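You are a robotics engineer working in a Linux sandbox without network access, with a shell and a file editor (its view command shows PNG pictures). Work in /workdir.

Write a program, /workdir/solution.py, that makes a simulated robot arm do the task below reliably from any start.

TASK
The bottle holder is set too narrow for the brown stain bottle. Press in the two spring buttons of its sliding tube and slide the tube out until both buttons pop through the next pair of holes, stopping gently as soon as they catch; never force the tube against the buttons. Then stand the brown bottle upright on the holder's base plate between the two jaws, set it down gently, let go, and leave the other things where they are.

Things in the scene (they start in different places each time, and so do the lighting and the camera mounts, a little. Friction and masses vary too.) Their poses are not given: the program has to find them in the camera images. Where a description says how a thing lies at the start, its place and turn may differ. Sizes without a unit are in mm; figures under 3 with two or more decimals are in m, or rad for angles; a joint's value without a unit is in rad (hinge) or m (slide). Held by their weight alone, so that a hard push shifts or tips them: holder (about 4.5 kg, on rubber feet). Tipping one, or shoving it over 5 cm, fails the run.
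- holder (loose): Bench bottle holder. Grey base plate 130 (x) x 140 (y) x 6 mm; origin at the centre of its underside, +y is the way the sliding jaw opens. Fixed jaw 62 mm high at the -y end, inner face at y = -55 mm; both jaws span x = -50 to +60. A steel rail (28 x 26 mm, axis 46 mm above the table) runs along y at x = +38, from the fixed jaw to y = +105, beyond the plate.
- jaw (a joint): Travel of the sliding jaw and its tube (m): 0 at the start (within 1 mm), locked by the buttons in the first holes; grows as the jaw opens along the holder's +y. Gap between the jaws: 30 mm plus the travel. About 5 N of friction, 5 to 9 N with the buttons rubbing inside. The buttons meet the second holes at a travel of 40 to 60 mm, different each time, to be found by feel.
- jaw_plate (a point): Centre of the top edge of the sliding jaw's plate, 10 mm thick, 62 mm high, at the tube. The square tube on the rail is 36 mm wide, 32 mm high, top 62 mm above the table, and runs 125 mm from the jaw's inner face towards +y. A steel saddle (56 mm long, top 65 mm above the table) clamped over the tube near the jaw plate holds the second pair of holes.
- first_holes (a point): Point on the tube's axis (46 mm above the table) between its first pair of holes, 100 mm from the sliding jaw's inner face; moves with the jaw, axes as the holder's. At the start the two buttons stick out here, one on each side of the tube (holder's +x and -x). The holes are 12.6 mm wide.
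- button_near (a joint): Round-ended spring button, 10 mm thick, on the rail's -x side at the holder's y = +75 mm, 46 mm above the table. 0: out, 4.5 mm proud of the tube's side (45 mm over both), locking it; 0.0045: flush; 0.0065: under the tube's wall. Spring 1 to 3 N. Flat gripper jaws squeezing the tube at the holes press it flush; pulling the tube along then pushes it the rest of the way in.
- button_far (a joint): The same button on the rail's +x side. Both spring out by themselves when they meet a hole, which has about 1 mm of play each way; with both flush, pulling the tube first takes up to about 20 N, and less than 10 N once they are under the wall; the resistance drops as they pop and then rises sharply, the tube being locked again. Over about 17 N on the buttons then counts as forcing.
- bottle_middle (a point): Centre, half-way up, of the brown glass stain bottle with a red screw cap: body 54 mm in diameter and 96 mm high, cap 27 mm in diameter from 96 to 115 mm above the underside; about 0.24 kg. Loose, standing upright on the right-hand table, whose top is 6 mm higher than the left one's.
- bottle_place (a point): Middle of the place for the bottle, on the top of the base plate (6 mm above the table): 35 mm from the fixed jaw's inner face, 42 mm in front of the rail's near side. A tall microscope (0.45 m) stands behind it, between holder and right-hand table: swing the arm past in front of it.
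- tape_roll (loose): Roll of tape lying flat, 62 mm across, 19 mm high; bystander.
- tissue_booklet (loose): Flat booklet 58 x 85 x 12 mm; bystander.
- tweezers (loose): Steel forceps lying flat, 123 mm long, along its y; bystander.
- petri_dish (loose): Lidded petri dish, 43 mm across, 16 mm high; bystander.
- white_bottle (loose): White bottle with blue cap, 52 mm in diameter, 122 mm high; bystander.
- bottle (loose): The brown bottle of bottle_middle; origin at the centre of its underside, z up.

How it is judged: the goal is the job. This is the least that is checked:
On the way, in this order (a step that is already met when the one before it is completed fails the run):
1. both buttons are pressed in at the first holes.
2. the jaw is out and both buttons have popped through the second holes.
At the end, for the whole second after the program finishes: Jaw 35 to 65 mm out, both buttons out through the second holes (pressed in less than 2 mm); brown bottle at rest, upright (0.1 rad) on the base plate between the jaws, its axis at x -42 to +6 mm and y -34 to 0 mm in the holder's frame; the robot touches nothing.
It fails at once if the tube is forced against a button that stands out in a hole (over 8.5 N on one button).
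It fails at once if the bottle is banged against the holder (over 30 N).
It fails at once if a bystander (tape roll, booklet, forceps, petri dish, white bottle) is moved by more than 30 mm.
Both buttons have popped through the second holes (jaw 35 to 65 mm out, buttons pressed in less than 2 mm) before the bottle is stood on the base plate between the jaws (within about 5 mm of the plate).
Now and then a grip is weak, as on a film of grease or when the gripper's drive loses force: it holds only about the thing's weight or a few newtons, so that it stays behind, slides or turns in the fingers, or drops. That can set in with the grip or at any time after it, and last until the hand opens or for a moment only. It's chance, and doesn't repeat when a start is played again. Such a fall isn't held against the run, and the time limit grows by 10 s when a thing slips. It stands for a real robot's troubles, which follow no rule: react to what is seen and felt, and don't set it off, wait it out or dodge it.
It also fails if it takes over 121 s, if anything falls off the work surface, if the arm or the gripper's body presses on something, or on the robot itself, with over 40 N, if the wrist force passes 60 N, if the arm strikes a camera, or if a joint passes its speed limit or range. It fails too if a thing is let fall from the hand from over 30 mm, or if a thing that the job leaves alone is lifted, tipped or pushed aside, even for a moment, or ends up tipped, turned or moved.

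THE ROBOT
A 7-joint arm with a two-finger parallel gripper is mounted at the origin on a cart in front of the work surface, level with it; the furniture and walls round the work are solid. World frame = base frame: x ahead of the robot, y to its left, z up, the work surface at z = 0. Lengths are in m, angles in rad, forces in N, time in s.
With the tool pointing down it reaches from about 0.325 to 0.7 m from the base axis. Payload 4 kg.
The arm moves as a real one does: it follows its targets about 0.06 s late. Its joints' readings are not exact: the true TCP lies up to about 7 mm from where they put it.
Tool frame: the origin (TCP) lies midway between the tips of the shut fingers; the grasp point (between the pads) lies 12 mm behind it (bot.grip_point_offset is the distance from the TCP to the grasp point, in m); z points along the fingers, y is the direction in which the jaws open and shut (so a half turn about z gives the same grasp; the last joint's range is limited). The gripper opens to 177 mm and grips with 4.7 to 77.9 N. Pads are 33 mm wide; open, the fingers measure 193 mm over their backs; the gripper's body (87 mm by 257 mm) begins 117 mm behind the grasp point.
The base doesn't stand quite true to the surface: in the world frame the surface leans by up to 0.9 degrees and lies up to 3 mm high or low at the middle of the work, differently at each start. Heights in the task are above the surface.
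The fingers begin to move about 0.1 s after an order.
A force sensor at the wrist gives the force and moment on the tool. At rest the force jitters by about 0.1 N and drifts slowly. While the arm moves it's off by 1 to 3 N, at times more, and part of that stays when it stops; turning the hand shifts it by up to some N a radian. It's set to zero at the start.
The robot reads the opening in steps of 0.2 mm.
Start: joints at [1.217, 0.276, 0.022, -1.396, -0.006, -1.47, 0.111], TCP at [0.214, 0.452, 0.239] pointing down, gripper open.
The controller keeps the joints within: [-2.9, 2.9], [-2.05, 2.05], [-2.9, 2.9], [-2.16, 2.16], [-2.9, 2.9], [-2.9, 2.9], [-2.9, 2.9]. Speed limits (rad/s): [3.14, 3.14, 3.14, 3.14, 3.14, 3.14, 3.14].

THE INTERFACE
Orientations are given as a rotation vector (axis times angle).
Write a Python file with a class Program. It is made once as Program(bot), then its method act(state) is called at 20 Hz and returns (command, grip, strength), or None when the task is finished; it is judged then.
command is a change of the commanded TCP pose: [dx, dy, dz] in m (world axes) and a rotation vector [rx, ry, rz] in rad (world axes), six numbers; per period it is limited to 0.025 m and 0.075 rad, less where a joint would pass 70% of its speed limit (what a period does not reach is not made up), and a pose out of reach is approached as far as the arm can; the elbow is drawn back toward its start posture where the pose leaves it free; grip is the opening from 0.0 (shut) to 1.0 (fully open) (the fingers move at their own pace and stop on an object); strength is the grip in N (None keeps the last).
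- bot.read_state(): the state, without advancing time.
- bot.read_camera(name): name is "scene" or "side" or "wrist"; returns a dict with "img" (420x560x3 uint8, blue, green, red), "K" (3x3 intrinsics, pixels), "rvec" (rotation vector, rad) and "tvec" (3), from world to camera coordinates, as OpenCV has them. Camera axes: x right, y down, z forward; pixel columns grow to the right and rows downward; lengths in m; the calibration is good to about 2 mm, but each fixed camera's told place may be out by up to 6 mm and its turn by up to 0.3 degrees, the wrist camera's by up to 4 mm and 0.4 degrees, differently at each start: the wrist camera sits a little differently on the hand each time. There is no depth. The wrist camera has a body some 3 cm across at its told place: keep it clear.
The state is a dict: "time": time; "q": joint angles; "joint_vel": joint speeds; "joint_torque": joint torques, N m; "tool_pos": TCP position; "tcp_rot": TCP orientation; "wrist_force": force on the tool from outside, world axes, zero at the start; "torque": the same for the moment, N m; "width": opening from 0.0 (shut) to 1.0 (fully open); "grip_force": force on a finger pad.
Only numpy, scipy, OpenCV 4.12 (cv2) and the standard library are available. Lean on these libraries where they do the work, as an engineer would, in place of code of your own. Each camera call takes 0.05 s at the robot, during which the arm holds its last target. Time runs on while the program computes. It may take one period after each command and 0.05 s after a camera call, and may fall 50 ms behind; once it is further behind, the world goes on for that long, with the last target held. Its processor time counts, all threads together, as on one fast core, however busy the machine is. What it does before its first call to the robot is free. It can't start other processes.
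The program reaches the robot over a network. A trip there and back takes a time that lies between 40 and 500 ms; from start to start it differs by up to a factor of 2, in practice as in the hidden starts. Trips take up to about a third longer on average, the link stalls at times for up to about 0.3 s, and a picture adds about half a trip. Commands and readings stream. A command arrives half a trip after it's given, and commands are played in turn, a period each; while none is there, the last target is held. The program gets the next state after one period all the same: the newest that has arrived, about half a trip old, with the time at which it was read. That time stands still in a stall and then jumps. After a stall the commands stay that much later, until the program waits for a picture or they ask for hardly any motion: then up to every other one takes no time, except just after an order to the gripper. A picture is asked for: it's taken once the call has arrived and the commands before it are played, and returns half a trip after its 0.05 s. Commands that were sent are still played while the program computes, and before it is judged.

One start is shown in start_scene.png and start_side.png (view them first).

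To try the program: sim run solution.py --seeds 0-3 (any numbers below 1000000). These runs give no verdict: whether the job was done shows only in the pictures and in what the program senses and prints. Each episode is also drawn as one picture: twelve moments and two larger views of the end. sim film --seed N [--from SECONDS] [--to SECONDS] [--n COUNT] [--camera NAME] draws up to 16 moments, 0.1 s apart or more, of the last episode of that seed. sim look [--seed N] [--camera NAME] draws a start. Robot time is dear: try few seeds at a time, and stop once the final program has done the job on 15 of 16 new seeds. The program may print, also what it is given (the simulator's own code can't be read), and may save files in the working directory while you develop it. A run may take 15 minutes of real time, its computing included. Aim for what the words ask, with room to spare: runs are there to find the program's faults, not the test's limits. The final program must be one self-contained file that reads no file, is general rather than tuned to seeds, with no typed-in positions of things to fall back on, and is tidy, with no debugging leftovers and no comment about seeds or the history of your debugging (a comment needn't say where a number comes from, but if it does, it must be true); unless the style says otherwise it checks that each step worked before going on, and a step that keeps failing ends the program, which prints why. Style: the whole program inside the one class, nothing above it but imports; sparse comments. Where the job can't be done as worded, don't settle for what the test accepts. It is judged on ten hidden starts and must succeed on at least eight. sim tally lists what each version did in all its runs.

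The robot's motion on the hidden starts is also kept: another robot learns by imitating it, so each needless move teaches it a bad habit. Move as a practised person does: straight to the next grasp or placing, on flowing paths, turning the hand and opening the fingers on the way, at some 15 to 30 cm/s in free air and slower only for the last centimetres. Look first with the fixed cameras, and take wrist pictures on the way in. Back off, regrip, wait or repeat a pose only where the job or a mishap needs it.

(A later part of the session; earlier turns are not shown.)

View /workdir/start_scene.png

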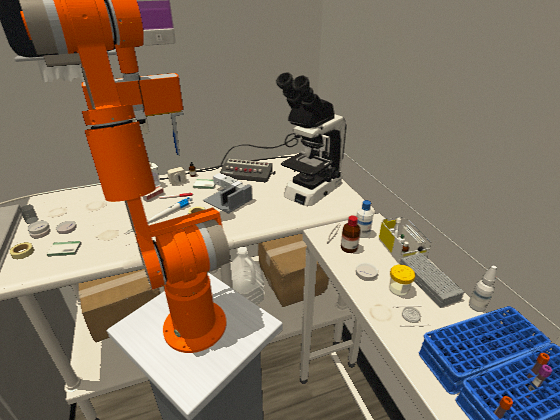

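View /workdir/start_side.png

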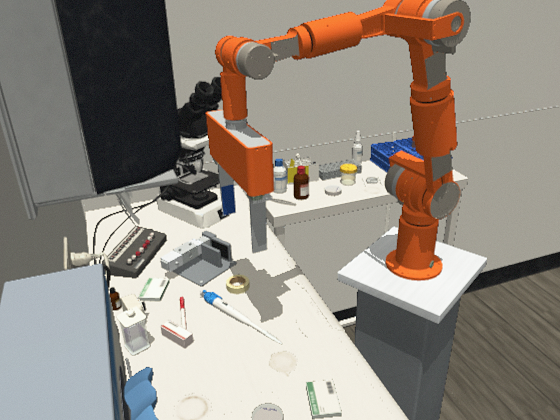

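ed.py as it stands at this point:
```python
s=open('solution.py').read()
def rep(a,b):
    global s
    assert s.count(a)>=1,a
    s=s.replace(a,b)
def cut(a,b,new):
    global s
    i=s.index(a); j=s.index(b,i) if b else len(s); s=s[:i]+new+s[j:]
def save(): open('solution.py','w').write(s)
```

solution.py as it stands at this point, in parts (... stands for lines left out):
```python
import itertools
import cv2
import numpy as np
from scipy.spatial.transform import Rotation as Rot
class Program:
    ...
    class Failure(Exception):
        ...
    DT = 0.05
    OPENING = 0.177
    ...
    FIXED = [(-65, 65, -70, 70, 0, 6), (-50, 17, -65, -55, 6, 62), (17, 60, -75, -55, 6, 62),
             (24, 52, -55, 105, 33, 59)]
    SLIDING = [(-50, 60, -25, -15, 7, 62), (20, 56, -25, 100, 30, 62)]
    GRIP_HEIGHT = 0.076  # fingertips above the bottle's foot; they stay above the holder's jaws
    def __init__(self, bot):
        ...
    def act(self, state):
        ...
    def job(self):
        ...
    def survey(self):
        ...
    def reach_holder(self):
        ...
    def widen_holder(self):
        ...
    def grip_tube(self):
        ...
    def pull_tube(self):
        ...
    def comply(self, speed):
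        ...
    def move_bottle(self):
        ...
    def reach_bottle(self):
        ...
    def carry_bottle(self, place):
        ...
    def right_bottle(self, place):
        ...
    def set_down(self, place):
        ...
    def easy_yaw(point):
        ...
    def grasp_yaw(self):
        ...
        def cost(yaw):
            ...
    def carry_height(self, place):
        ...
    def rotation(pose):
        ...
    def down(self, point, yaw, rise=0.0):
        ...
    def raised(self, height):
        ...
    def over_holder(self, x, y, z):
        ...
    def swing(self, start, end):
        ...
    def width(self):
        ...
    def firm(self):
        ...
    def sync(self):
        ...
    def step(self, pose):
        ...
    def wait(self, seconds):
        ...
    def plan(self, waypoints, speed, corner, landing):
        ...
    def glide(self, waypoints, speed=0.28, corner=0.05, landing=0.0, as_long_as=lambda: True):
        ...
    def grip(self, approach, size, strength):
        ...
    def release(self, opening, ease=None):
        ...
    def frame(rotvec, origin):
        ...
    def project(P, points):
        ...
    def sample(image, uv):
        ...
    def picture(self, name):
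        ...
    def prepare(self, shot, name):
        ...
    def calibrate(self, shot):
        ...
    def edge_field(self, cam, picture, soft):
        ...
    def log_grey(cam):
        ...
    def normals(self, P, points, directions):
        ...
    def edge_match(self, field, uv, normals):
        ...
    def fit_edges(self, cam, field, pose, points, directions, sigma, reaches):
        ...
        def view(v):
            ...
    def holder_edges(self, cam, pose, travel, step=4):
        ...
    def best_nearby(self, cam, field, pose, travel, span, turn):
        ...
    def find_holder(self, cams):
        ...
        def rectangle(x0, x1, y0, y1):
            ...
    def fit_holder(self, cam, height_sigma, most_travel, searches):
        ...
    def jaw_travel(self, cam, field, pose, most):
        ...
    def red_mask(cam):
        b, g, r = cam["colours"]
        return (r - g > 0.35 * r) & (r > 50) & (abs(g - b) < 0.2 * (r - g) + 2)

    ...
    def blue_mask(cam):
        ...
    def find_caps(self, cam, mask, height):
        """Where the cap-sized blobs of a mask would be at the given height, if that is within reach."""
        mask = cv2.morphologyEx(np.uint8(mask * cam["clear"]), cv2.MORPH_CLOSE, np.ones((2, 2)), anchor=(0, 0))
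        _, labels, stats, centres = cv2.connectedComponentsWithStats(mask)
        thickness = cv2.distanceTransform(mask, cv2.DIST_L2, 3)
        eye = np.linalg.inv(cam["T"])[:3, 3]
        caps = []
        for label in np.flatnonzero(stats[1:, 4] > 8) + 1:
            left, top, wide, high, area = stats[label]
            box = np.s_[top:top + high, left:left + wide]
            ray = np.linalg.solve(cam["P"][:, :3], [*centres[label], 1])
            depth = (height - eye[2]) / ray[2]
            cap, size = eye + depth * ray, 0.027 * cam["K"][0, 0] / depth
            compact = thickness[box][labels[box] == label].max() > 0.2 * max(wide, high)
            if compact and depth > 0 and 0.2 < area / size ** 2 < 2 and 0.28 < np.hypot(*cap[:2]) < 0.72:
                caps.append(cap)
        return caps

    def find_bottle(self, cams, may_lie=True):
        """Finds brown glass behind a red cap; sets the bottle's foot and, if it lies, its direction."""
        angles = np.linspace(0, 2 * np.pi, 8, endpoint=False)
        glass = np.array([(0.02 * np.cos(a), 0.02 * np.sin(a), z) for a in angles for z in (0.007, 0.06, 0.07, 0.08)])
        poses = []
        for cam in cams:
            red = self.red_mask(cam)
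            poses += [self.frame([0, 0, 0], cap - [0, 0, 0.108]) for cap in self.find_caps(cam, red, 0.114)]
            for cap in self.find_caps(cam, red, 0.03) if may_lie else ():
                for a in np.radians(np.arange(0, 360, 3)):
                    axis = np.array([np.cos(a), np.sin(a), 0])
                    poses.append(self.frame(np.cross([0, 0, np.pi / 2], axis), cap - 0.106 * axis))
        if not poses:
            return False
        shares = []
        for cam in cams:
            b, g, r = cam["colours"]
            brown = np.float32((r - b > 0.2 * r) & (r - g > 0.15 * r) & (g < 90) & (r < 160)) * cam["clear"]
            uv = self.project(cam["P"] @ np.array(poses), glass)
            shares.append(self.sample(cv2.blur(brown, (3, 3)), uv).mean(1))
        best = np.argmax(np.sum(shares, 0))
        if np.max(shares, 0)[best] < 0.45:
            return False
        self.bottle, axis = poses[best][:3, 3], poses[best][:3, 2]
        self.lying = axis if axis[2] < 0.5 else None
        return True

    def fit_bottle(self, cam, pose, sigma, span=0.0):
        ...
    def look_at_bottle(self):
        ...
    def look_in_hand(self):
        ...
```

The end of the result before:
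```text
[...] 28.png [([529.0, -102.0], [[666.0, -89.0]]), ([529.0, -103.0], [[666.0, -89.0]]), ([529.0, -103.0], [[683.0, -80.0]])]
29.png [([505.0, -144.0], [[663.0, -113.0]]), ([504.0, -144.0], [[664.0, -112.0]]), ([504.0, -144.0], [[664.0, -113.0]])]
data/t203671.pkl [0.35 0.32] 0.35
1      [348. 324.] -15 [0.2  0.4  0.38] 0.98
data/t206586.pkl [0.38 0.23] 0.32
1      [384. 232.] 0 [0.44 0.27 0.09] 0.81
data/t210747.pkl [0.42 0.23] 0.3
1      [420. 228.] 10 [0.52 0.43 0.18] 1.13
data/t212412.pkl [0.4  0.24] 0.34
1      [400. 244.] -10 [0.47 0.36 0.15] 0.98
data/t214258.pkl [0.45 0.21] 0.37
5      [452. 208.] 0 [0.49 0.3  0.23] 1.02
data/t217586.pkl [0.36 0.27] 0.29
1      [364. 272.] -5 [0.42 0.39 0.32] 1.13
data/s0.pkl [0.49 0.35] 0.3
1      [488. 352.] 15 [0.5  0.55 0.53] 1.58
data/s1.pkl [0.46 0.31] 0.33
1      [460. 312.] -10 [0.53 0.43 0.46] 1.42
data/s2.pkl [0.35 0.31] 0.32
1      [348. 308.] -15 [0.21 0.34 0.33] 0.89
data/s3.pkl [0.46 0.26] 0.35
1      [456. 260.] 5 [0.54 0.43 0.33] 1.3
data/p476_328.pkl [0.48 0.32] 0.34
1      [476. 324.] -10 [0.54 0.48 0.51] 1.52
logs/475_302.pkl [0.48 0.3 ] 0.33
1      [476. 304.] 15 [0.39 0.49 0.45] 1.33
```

```bash
cd /workdir; python3 - <<'E'
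from ed import *
rep('(r - g > 0.35 * r) & (r > 50)','(r - g > 0.3 * r) & (r > 40)')
rep('np.max(shares, 0)[best] < 0.45','np.max(shares, 0)[best] < (0.45 if may_lie else 0.25)')
save()
E
python3 t10.py | cut -c1-150 | sed -n '5,40p'; python3 - <<'E'
import pickle,glob,numpy as np,solution
np.set_printoptions(precision=3,suppress=True)
p=solution.Program(None)
def haze(c,a):
    c=dict(c); c['img']=np.uint8(np.clip(c['img']*(1-a)+a*np.array([225,238,250]),0,255)); return c
for f in sorted(glob.glob('data/[st]*.pkl')):
    d=pickle.load(open(f,'rb')); print(f,[p.find_bottle([p.prepare(haze(d[n],a),n) for n in ('scene','side')],False) and p.bottle[:2].copy() for a in (0,.2,.4)])
E
awk 'length>120' solution.py
```

```text
0 True [ 422.7 -240.8    2.8] [0.65] caps 1 [[573.6 -95.7 121. ]] 0.03
0.2 True [ 422.7 -240.8    2.8] [0.64] caps 1 [[575.7 -97.4 121. ]] 0.03
0.4 True [ 422.7 -240.8    3. ] [0.61] caps 0 [[ 576.9 -100.9  121. ]] 0.04
0 True [ 491.1 -228.9    3. ] [0.78] caps 1 [[ 628.  -106.6  121. ]] 0.03
0.2 True [ 491.1 -228.9    3. ] [0.77] caps 1 [[ 628.8 -106.   121. ]] 0.03
0.4 True [ 491.1 -228.9    3. ] [0.75] caps 1 [[ 629.5 -106.1  121. ]] 0.03
0 False [456. 328.   6.] [0.22] caps 0 [] 0.04
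0.2 False [456. 328.   6.] [0.21] caps 0 [] 0.04
0.4 False [456. 328.   6.] [0.2] caps 0 [] 0.04
0 True [ 485.  -248.8    4.3] [0.67] caps 1 [[ 644.8 -159.   121. ]] 0.02
0.2 True [ 485.1 -248.8    4.4] [0.66] caps 1 [[ 645. -159.  121.]] 0.02
0.4 True [ 485.1 -248.8    4.5] [0.64] caps 1 [[ 645.1 -159.   121. ]] 0.02
0 False [464. 344.   6.] [0.22] caps 0 [] 0.04
0.2 False [464. 344.   6.] [0.22] caps 0 [] 0.04
0.4 False [464. 344.   6.] [0.22] caps 0 [] 0.04
10.png [([524.0, -139.0], [[648.0, -134.0]]), ([524.0, -139.0], [[649.0, -135.0]]), ([525.0, -139.0], [[665.0, -128.0]])]
11.png [([563.0, -130.0], [[671.0, -172.0]]), ([564.0, -130.0], [[670.0, -172.0]]), ([564.0, -130.0], [[671.0, -171.0]])]
12.png [([469.0, -242.0], [[695.0, -134.0]]), ([469.0, -242.0], [[704.0, -133.0]]), ([469.0, -242.0], [])]
13.png [([509.0, -240.0], [[669.0, -132.0]]), ([510.0, -240.0], [[669.0, -132.0]]), ([510.0, -240.0], [[669.0, -131.0]])]
14.png [([663.0, -161.0], [[569.0, -104.0]]), ([664.0, -160.0], [[568.0, -104.0]]), ([664.0, -160.0], [[573.0, -102.0]])]
15.png [([431.0, -195.0], [[657.0, -137.0]]), ([431.0, -195.0], [[657.0, -137.0]]), ([430.0, -195.0], [[656.0, -136.0]])]
16.png [([522.0, -128.0], [[661.0, -133.0]]), ([522.0, -128.0], [[661.0, -133.0]]), ([523.0, -127.0], [[661.0, -133.0]])]
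17.png [([531.0, -203.0], [[661.0, -110.0]]), ([531.0, -203.0], [[661.0, -109.0]]), ([531.0, -203.0], [[662.0, -109.0]])]
18.png [([419.0, -260.0], [[661.0, -138.0]]), ([419.0, -260.0], [[665.0, -134.0]]), ([420.0, -259.0], [[677.0, -130.0]])]
19.png [([535.0, -160.0], [[624.0, -129.0]]), ([535.0, -160.0], [[624.0, -129.0]]), ([535.0, -160.0], [[624.0, -129.0]])]
20.png [([552.0, -162.0], [[691.0, -96.0]]), ([552.0, -162.0], [[691.0, -96.0]]), ([552.0, -162.0], [[691.0, -97.0]])]
21.png [([524.0, -233.0], [[629.0, -148.0]]), ([525.0, -233.0], [[630.0, -148.0]]), ([525.0, -233.0], [[630.0, -148.0]])]
22.png [([549.0, -102.0], [[673.0, -145.0]]), (False, [[680.0, -143.0]]), ([562.0, -95.0], [[690.0, -137.0]])]
23.png [([424.0, -232.0], [[659.0, -105.0]]), ([424.0, -231.0], [[659.0, -105.0]]), ([425.0, -231.0], [[667.0, -102.0]])]
24.png [([450.0, -227.0], [[654.0, -144.0]]), ([451.0, -227.0], [[653.0, -144.0]]), ([451.0, -226.0], [[654.0, -144.0]])]
25.png [([516.0, -84.0], [[607.0, -145.0]]), ([515.0, -84.0], [[607.0, -144.0]]), ([516.0, -83.0], [[608.0, -145.0]])]
26.png [([547.0, -154.0], [[700.0, -127.0]]), ([547.0, -153.0], [[700.0, -127.0]]), ([547.0, -154.0], [[701.0, -127.0]])]
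27.png [([398.0, -254.0], [[687.0, -113.0]]), ([398.0, -254.0], [[688.0, -112.0]]), ([398.0, -254.0], [[687.0, -113.0]])]
28.png [([528.0, -103.0], [[666.0, -89.0]]), ([529.0, -103.0], [[666.0, -89.0]]), ([529.0, -103.0], [[683.0, -80.0]])]
29.png [([505.0, -144.0], [[663.0, -113.0]]), ([504.0, -144.0], [[664.0, -112.0]]), ([504.0, -144.0], [[664.0, -113.0]])]
data/s0.pkl [array([ 0.476, -0.252]), array([ 0.477, -0.252]), array([ 0.477, -0.252])]
data/s1.pkl [array([ 0.429, -0.143]), array([ 0.429, -0.143]), array([ 0.429, -0.143])]
data/s2.pkl [array([ 0.498, -0.129]), array([ 0.499, -0.129]), array([ 0.499, -0.129])]
data/s3.pkl [array([ 0.511, -0.106]), array([ 0.511, -0.106]), array([ 0.511, -0.106])]
data/t203671.pkl [array([ 0.409, -0.247]), array([ 0.409, -0.247]), array([ 0.41 , -0.247])]
data/t206586.pkl [array([ 0.52 , -0.102]), array([ 0.513, -0.114]), array([ 0.524, -0.11 ])]
data/t210747.pkl [array([ 0.665, -0.153]), array([ 0.665, -0.153]), array([ 0.666, -0.152])]
data/t212412.pkl [array([ 0.365, -0.257]), array([ 0.365, -0.258]), array([ 0.365, -0.258])]
data/t214258.pkl [array([ 0.596, -0.16 ]), array([ 0.596, -0.16 ]), array([ 0.596, -0.16 ])]
data/t217586.pkl [array([ 0.468, -0.255]), array([ 0.468, -0.255]), array([ 0.468, -0.255])]
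```

```bash
cd /workdir; sed -i 's/cv2.MORPH_CLOSE, np.ones((2, 2)), anchor=(0, 0))/cv2.MORPH_CLOSE, np.ones((3, 3)))/' solution.py; python3 t10.py | cut -c1-170 | sed -n '5,40p' | grep -E 'False|22.png|\], \[[0-9]+.0, -[0-9]+.0\]\]'; sim run solution.py --seeds 301,400-406 | grep -v -E 'drawn|printed'
```

```text
0 False [456. 328.   6.] [0.22] caps 0 [] 0.04
0.2 False [456. 328.   6.] [0.21] caps 0 [] 0.04
0.4 False [456. 328.   6.] [0.2] caps 0 [] 0.04
0 False [464. 344.   6.] [0.22] caps 0 [] 0.04
0.2 False [464. 344.   6.] [0.22] caps 0 [] 0.04
0.4 False [464. 344.   6.] [0.22] caps 0 [] 0.04
22.png [([546.0, -107.0], [[670.0, -150.0]]), ([549.0, -106.0], [[675.0, -150.0]]), ([559.0, -100.0], [[686.0, -142.0]])]
seed 301: ran (31.03 s, 0.21 s of it while the program computed)
  peaks (forces smoothed over 0.04 s; joint_speed as a share of its limit): {'wrist_N': 16.46, 'joint_speed': 0.32}
    Done: jaw 46 mm out, bottle at x -17, y -19 mm.
seed 400: ran (29.26 s, 0.2 s of it while the program computed)
  peaks (forces smoothed over 0.04 s; joint_speed as a share of its limit): {'wrist_N': 19.05, 'joint_speed': 0.29}
    Done: jaw 59 mm out, bottle at x -19, y -15 mm.
seed 401: ran (25.52 s, 0.19 s of it while the program computed)
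  peaks (forces smoothed over 0.04 s; joint_speed as a share of its limit): {'wrist_N': 15.62, 'joint_speed': 0.3}
    Done: jaw 46 mm out, bottle at x -19, y -17 mm.
seed 402: ran (28.32 s, 0.22 s of it while the program computed)
  peaks (forces smoothed over 0.04 s; joint_speed as a share of its limit): {'wrist_N': 16.16, 'joint_speed': 0.29}
    Done: jaw 60 mm out, bottle at x -19, y -12 mm.
seed 403: ran (28.0 s, 0.2 s of it while the program computed)
  peaks (forces smoothed over 0.04 s; joint_speed as a share of its limit): {'wrist_N': 15.09, 'joint_speed': 0.25}
    Done: jaw 50 mm out, bottle at x -18, y -16 mm.
seed 404: ran (26.98 s, 0.23 s of it while the program computed)
  peaks (forces smoothed over 0.04 s; joint_speed as a share of its limit): {'wrist_N': 16.48, 'joint_speed': 0.29}
    Done: jaw 52 mm out, bottle at x -21, y -17 mm.
seed 405: ran (28.08 s, 0.25 s of it while the program computed)
  peaks (forces smoothed over 0.04 s; joint_speed as a share of its limit): {'wrist_N': 16.71, 'joint_speed': 0.33}
    Done: jaw 51 mm out, bottle at x -19, y -16 mm.
seed 406: ran (24.87 s, 0.24 s of it while the program computed)
  peaks (forces smoothed over 0.04 s; joint_speed as a share of its limit): {'wrist_N': 16.78, 'joint_speed': 0.25}
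    Done: jaw 42 mm out, bottle at x -18, y -21 mm.
8 run
```

```bash
cd /workdir; sim run solution.py --seeds 407-415 | grep -v -E 'drawn|printed'; sim tally | tail -25; python3 - <<'E'
import cv2,glob,numpy as np
o=[cv2.resize(cv2.imread(glob.glob(f'pics/film_*_{s}.png')[0])[675+60:675+330,150:450],None,fx=1.5,fy=1.5,interpolation=cv2.INTER_CUBIC) for s in range(400,416)]
cv2.imwrite('m.png',np.vstack([np.hstack(o[i:i+4]) for i in range(0,16,4)]))
o=[]
for s in range(400,416):
    im=cv2.imread(glob.glob(f'pics/film_*_{s}.png')[0]); a,b=im[:225,:300][70:170,90:250],im[450:675,900:][70:170,90:250]
    o.append(cv2.resize(np.hstack([a,b]),None,fx=1.8,fy=1.8,interpolation=cv2.INTER_CUBIC))
o+=[o[0]*0]*2
cv2.imwrite('m2.png',np.vstack([np.hstack(o[i:i+3]) for i in range(0,18,3)]))
E
```

View /workdir/m.png

View /workdir/m2.png

```text
seed 407: ran (26.04 s, 0.17 s of it while the program computed)
  peaks (forces smoothed over 0.04 s; joint_speed as a share of its limit): {'wrist_N': 16.26, 'joint_speed': 0.27}
    Done: jaw 56 mm out, bottle at x -19, y -16 mm.
seed 408: ran (24.85 s, 0.22 s of it while the program computed)
  peaks (forces smoothed over 0.04 s; joint_speed as a share of its limit): {'wrist_N': 16.9, 'joint_speed': 0.22}
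    Done: jaw 48 mm out, bottle at x -19, y -19 mm.
seed 409: ran (33.28 s, 0.26 s of it while the program computed)
  peaks (forces smoothed over 0.04 s; joint_speed as a share of its limit): {'wrist_N': 16.53, 'joint_speed': 0.31}
    Done: jaw 60 mm out, bottle at x -18, y -13 mm.
seed 410: ran (27.12 s, 0.23 s of it while the program computed)
  peaks (forces smoothed over 0.04 s; joint_speed as a share of its limit): {'wrist_N': 17.39, 'joint_speed': 0.3}
    Done: jaw 46 mm out, bottle at x -18, y -17 mm.
seed 411: ran (27.28 s, 0.29 s of it while the program computed)
  peaks (forces smoothed over 0.04 s; joint_speed as a share of its limit): {'wrist_N': 17.14, 'joint_speed': 0.28}
    Done: jaw 58 mm out, bottle at x -20, y -13 mm.
seed 412: ran (29.47 s, 0.47 s of it while the program computed)
  peaks (forces smoothed over 0.04 s; joint_speed as a share of its limit): {'wrist_N': 18.39, 'joint_speed': 0.27}
    Done: jaw 40 mm out, bottle at x -18, y -19 mm.
seed 413: ran (24.87 s, 0.44 s of it while the program computed)
  peaks (forces smoothed over 0.04 s; joint_speed as a share of its limit): {'wrist_N': 18.41, 'joint_speed': 0.24}
    Done: jaw 46 mm out, bottle at x -19, y -18 mm.
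seed 414: ran (28.69 s, 0.22 s of it while the program computed)
  peaks (forces smoothed over 0.04 s; joint_speed as a share of its limit): {'wrist_N': 13.77, 'joint_speed': 0.34}
    Done: jaw 54 mm out, bottle at x -22, y -15 mm.
seed 415: ran (27.12 s, 0.14 s of it while the program computed)
  peaks (forces smoothed over 0.04 s; joint_speed as a share of its limit): {'wrist_N': 17.36, 'joint_speed': 0.24}
    Done: jaw 52 mm out, bottle at x -18, y -15 mm.
9 run
versions 1-4: 10 runs
version 5, dev.py: 6 runs, on seeds 10,12,14,20,22,25; peak wrist force 22 N, highest fall 0 mm, largest shift of a thing to be left alone 0 mm
version 6, dev.py: 8 runs, on seeds 100-107; peak wrist force 18 N, highest fall 0 mm, largest shift of a thing to be left alone 0 mm
version 7, dev.py: 1 runs, on seeds 101; peak wrist force 16 N, highest fall 0 mm, largest shift of a thing to be left alone 0 mm
version 8, dev.py: 1 runs, on seeds 102; peak wrist force 18 N, highest fall 1010 mm, largest shift of a thing to be left alone 0 mm
version 9, dev.py: 1 runs, on seeds 101; peak wrist force 16 N, highest fall 2 mm, largest shift of a thing to be left alone 28 mm
version 10, dev.py: 1 runs, on seeds 100; peak wrist force 17 N, highest fall 0 mm, largest shift of a thing to be left alone 0 mm
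version 11, solution.py: 16 runs, on seeds 200-215; peak wrist force 19 N, highest fall 0 mm, largest shift of a thing to be left alone 0 mm
version 12, probe0.py: 6 runs, on seeds 13-14,18,22,27,211; peak wrist force 0 N, highest fall 0 mm, largest shift of a thing to be left alone 0 mm
version 13, dev.py: 1 runs, on seeds 211; peak wrist force 17 N, highest fall 0 mm, largest shift of a thing to be left alone 0 mm
version 14, solution.py: 8 runs, on seeds 300-307; peak wrist force 18 N, highest fall 0 mm, largest shift of a thing to be left alone 0 mm
version 15, dev.py: 1 runs, on seeds 301; peak wrist force 16 N, highest fall 0 mm, largest shift of a thing to be left alone 0 mm
version 16, solution.py as it stands: 17 runs, on seeds 301,400-415; peak wrist force 19 N, highest fall 0 mm, largest shift of a thing to be left alone 0 mm
```

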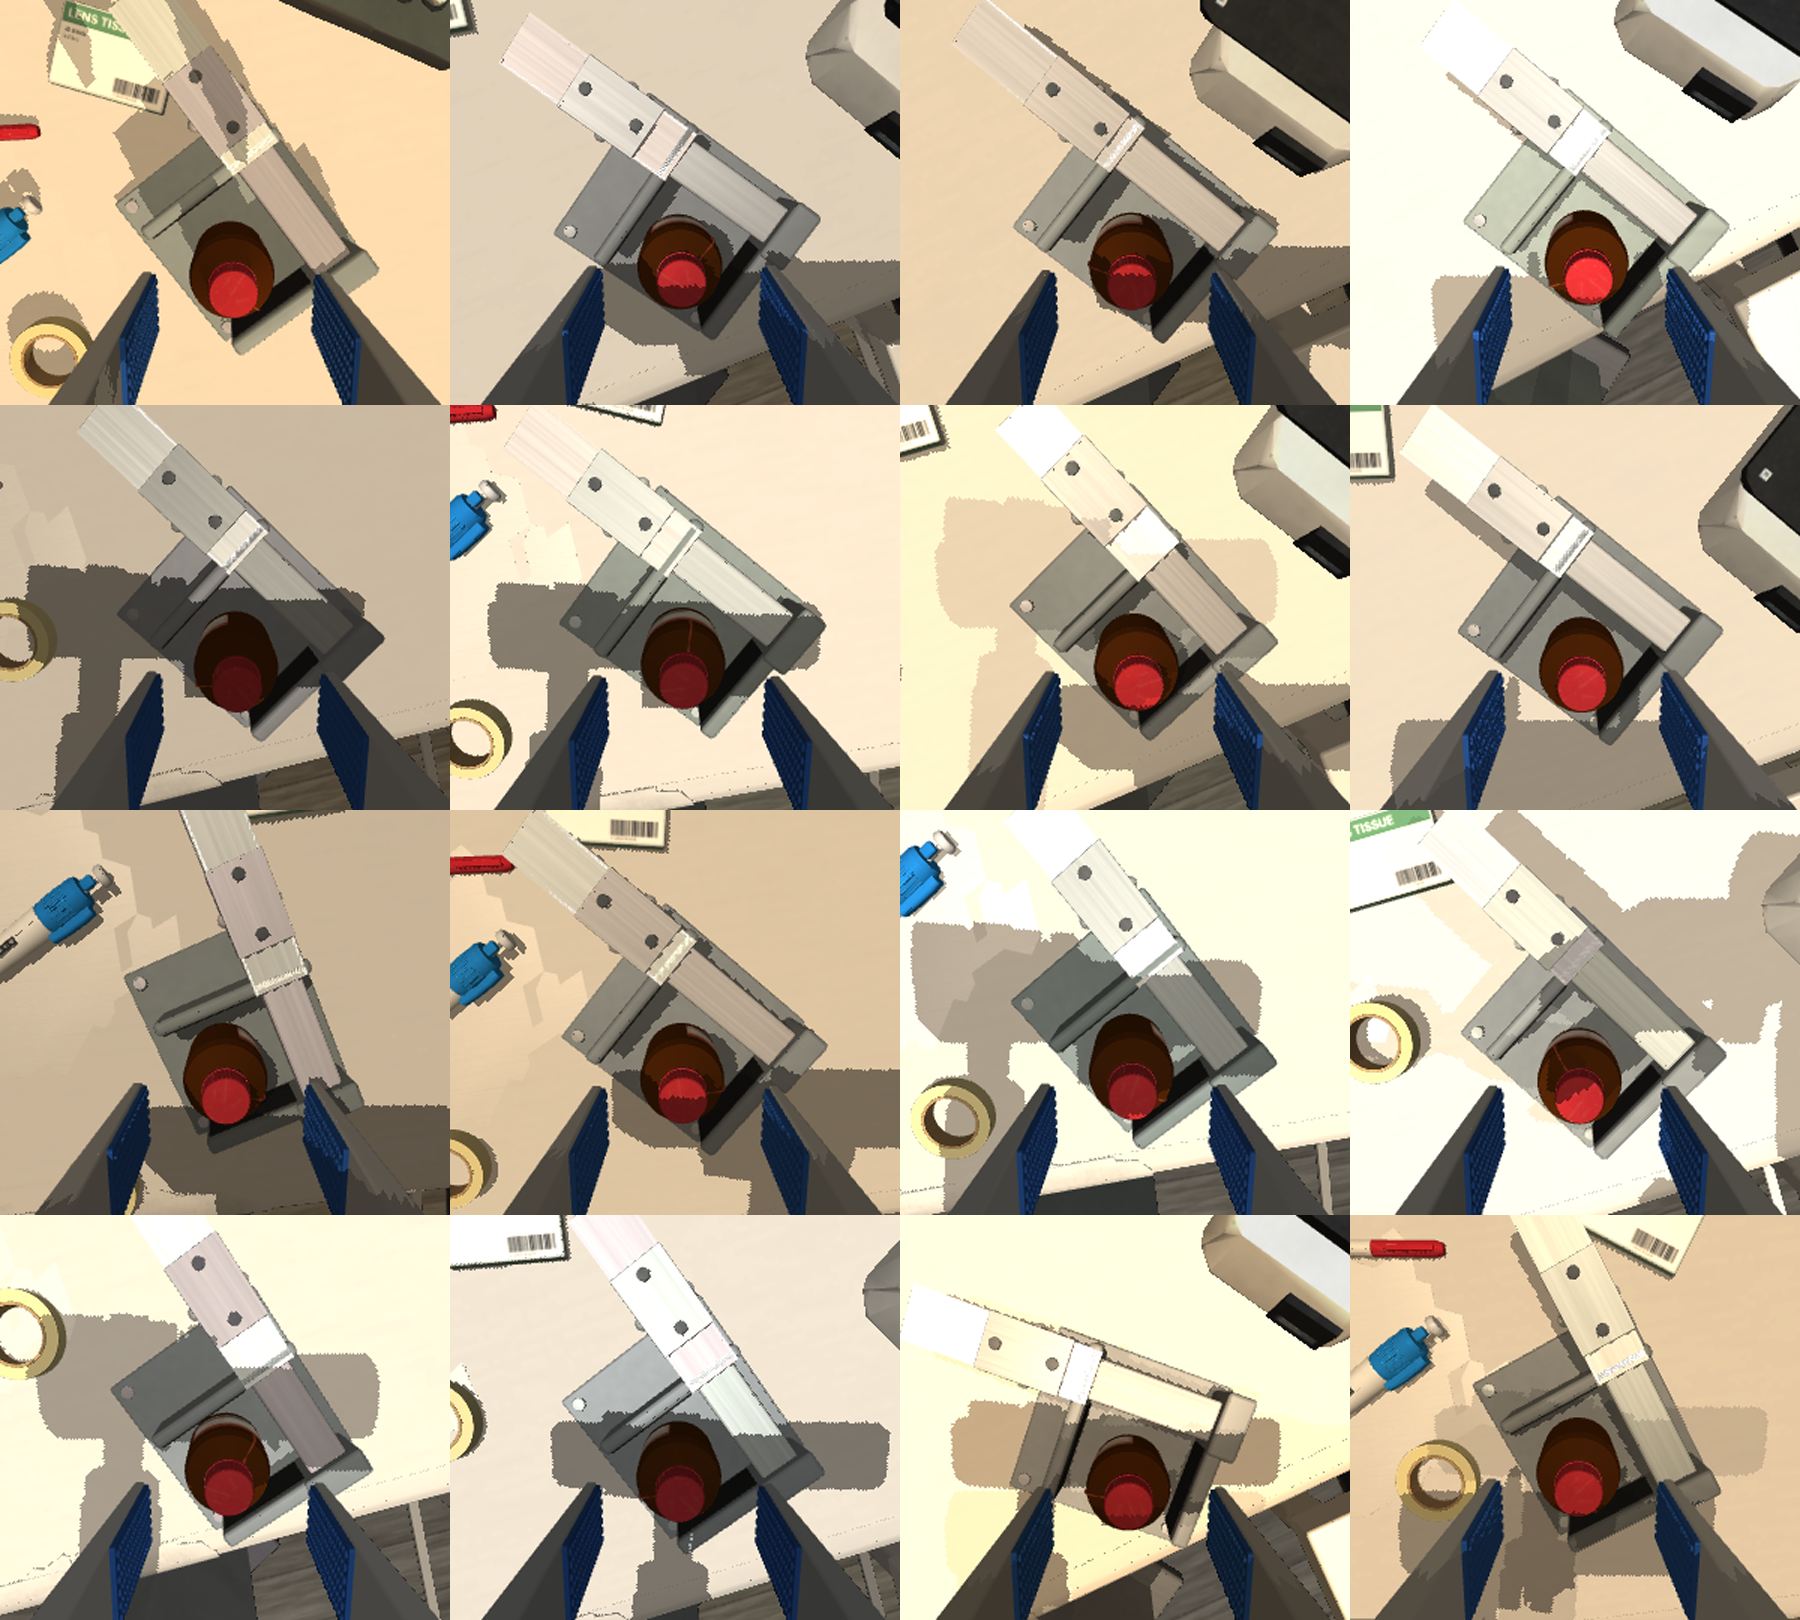

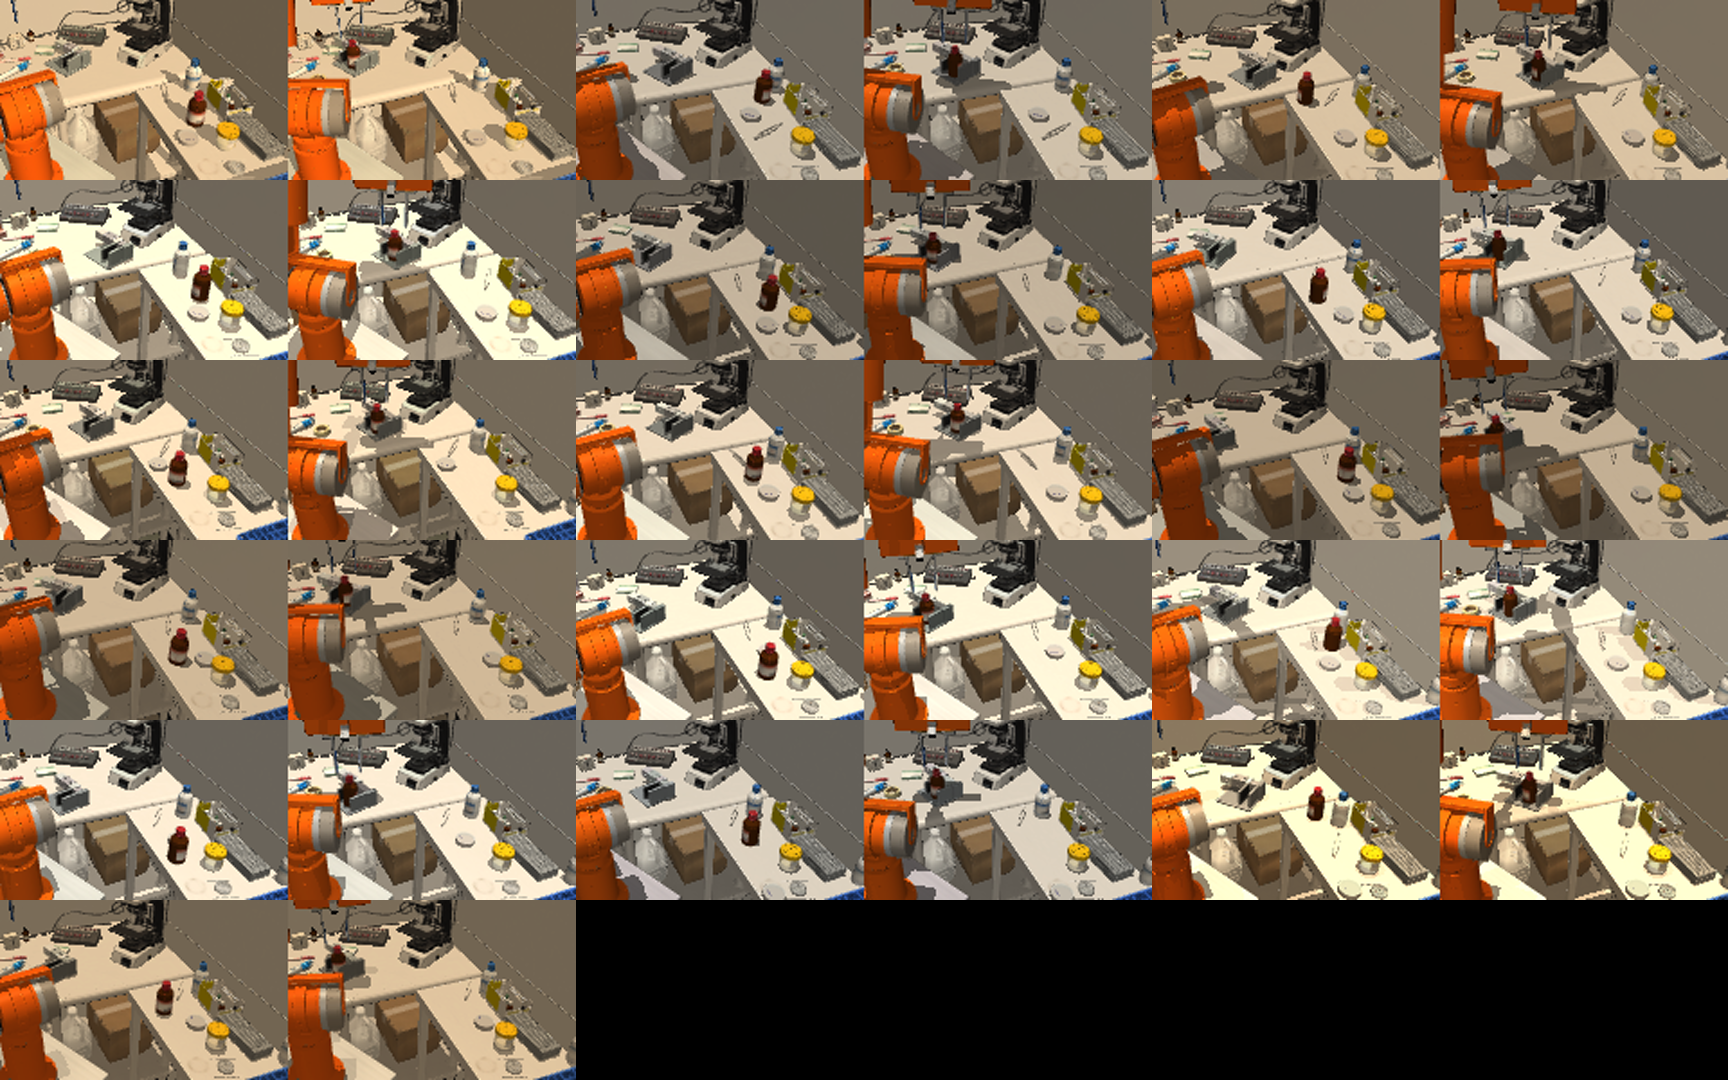

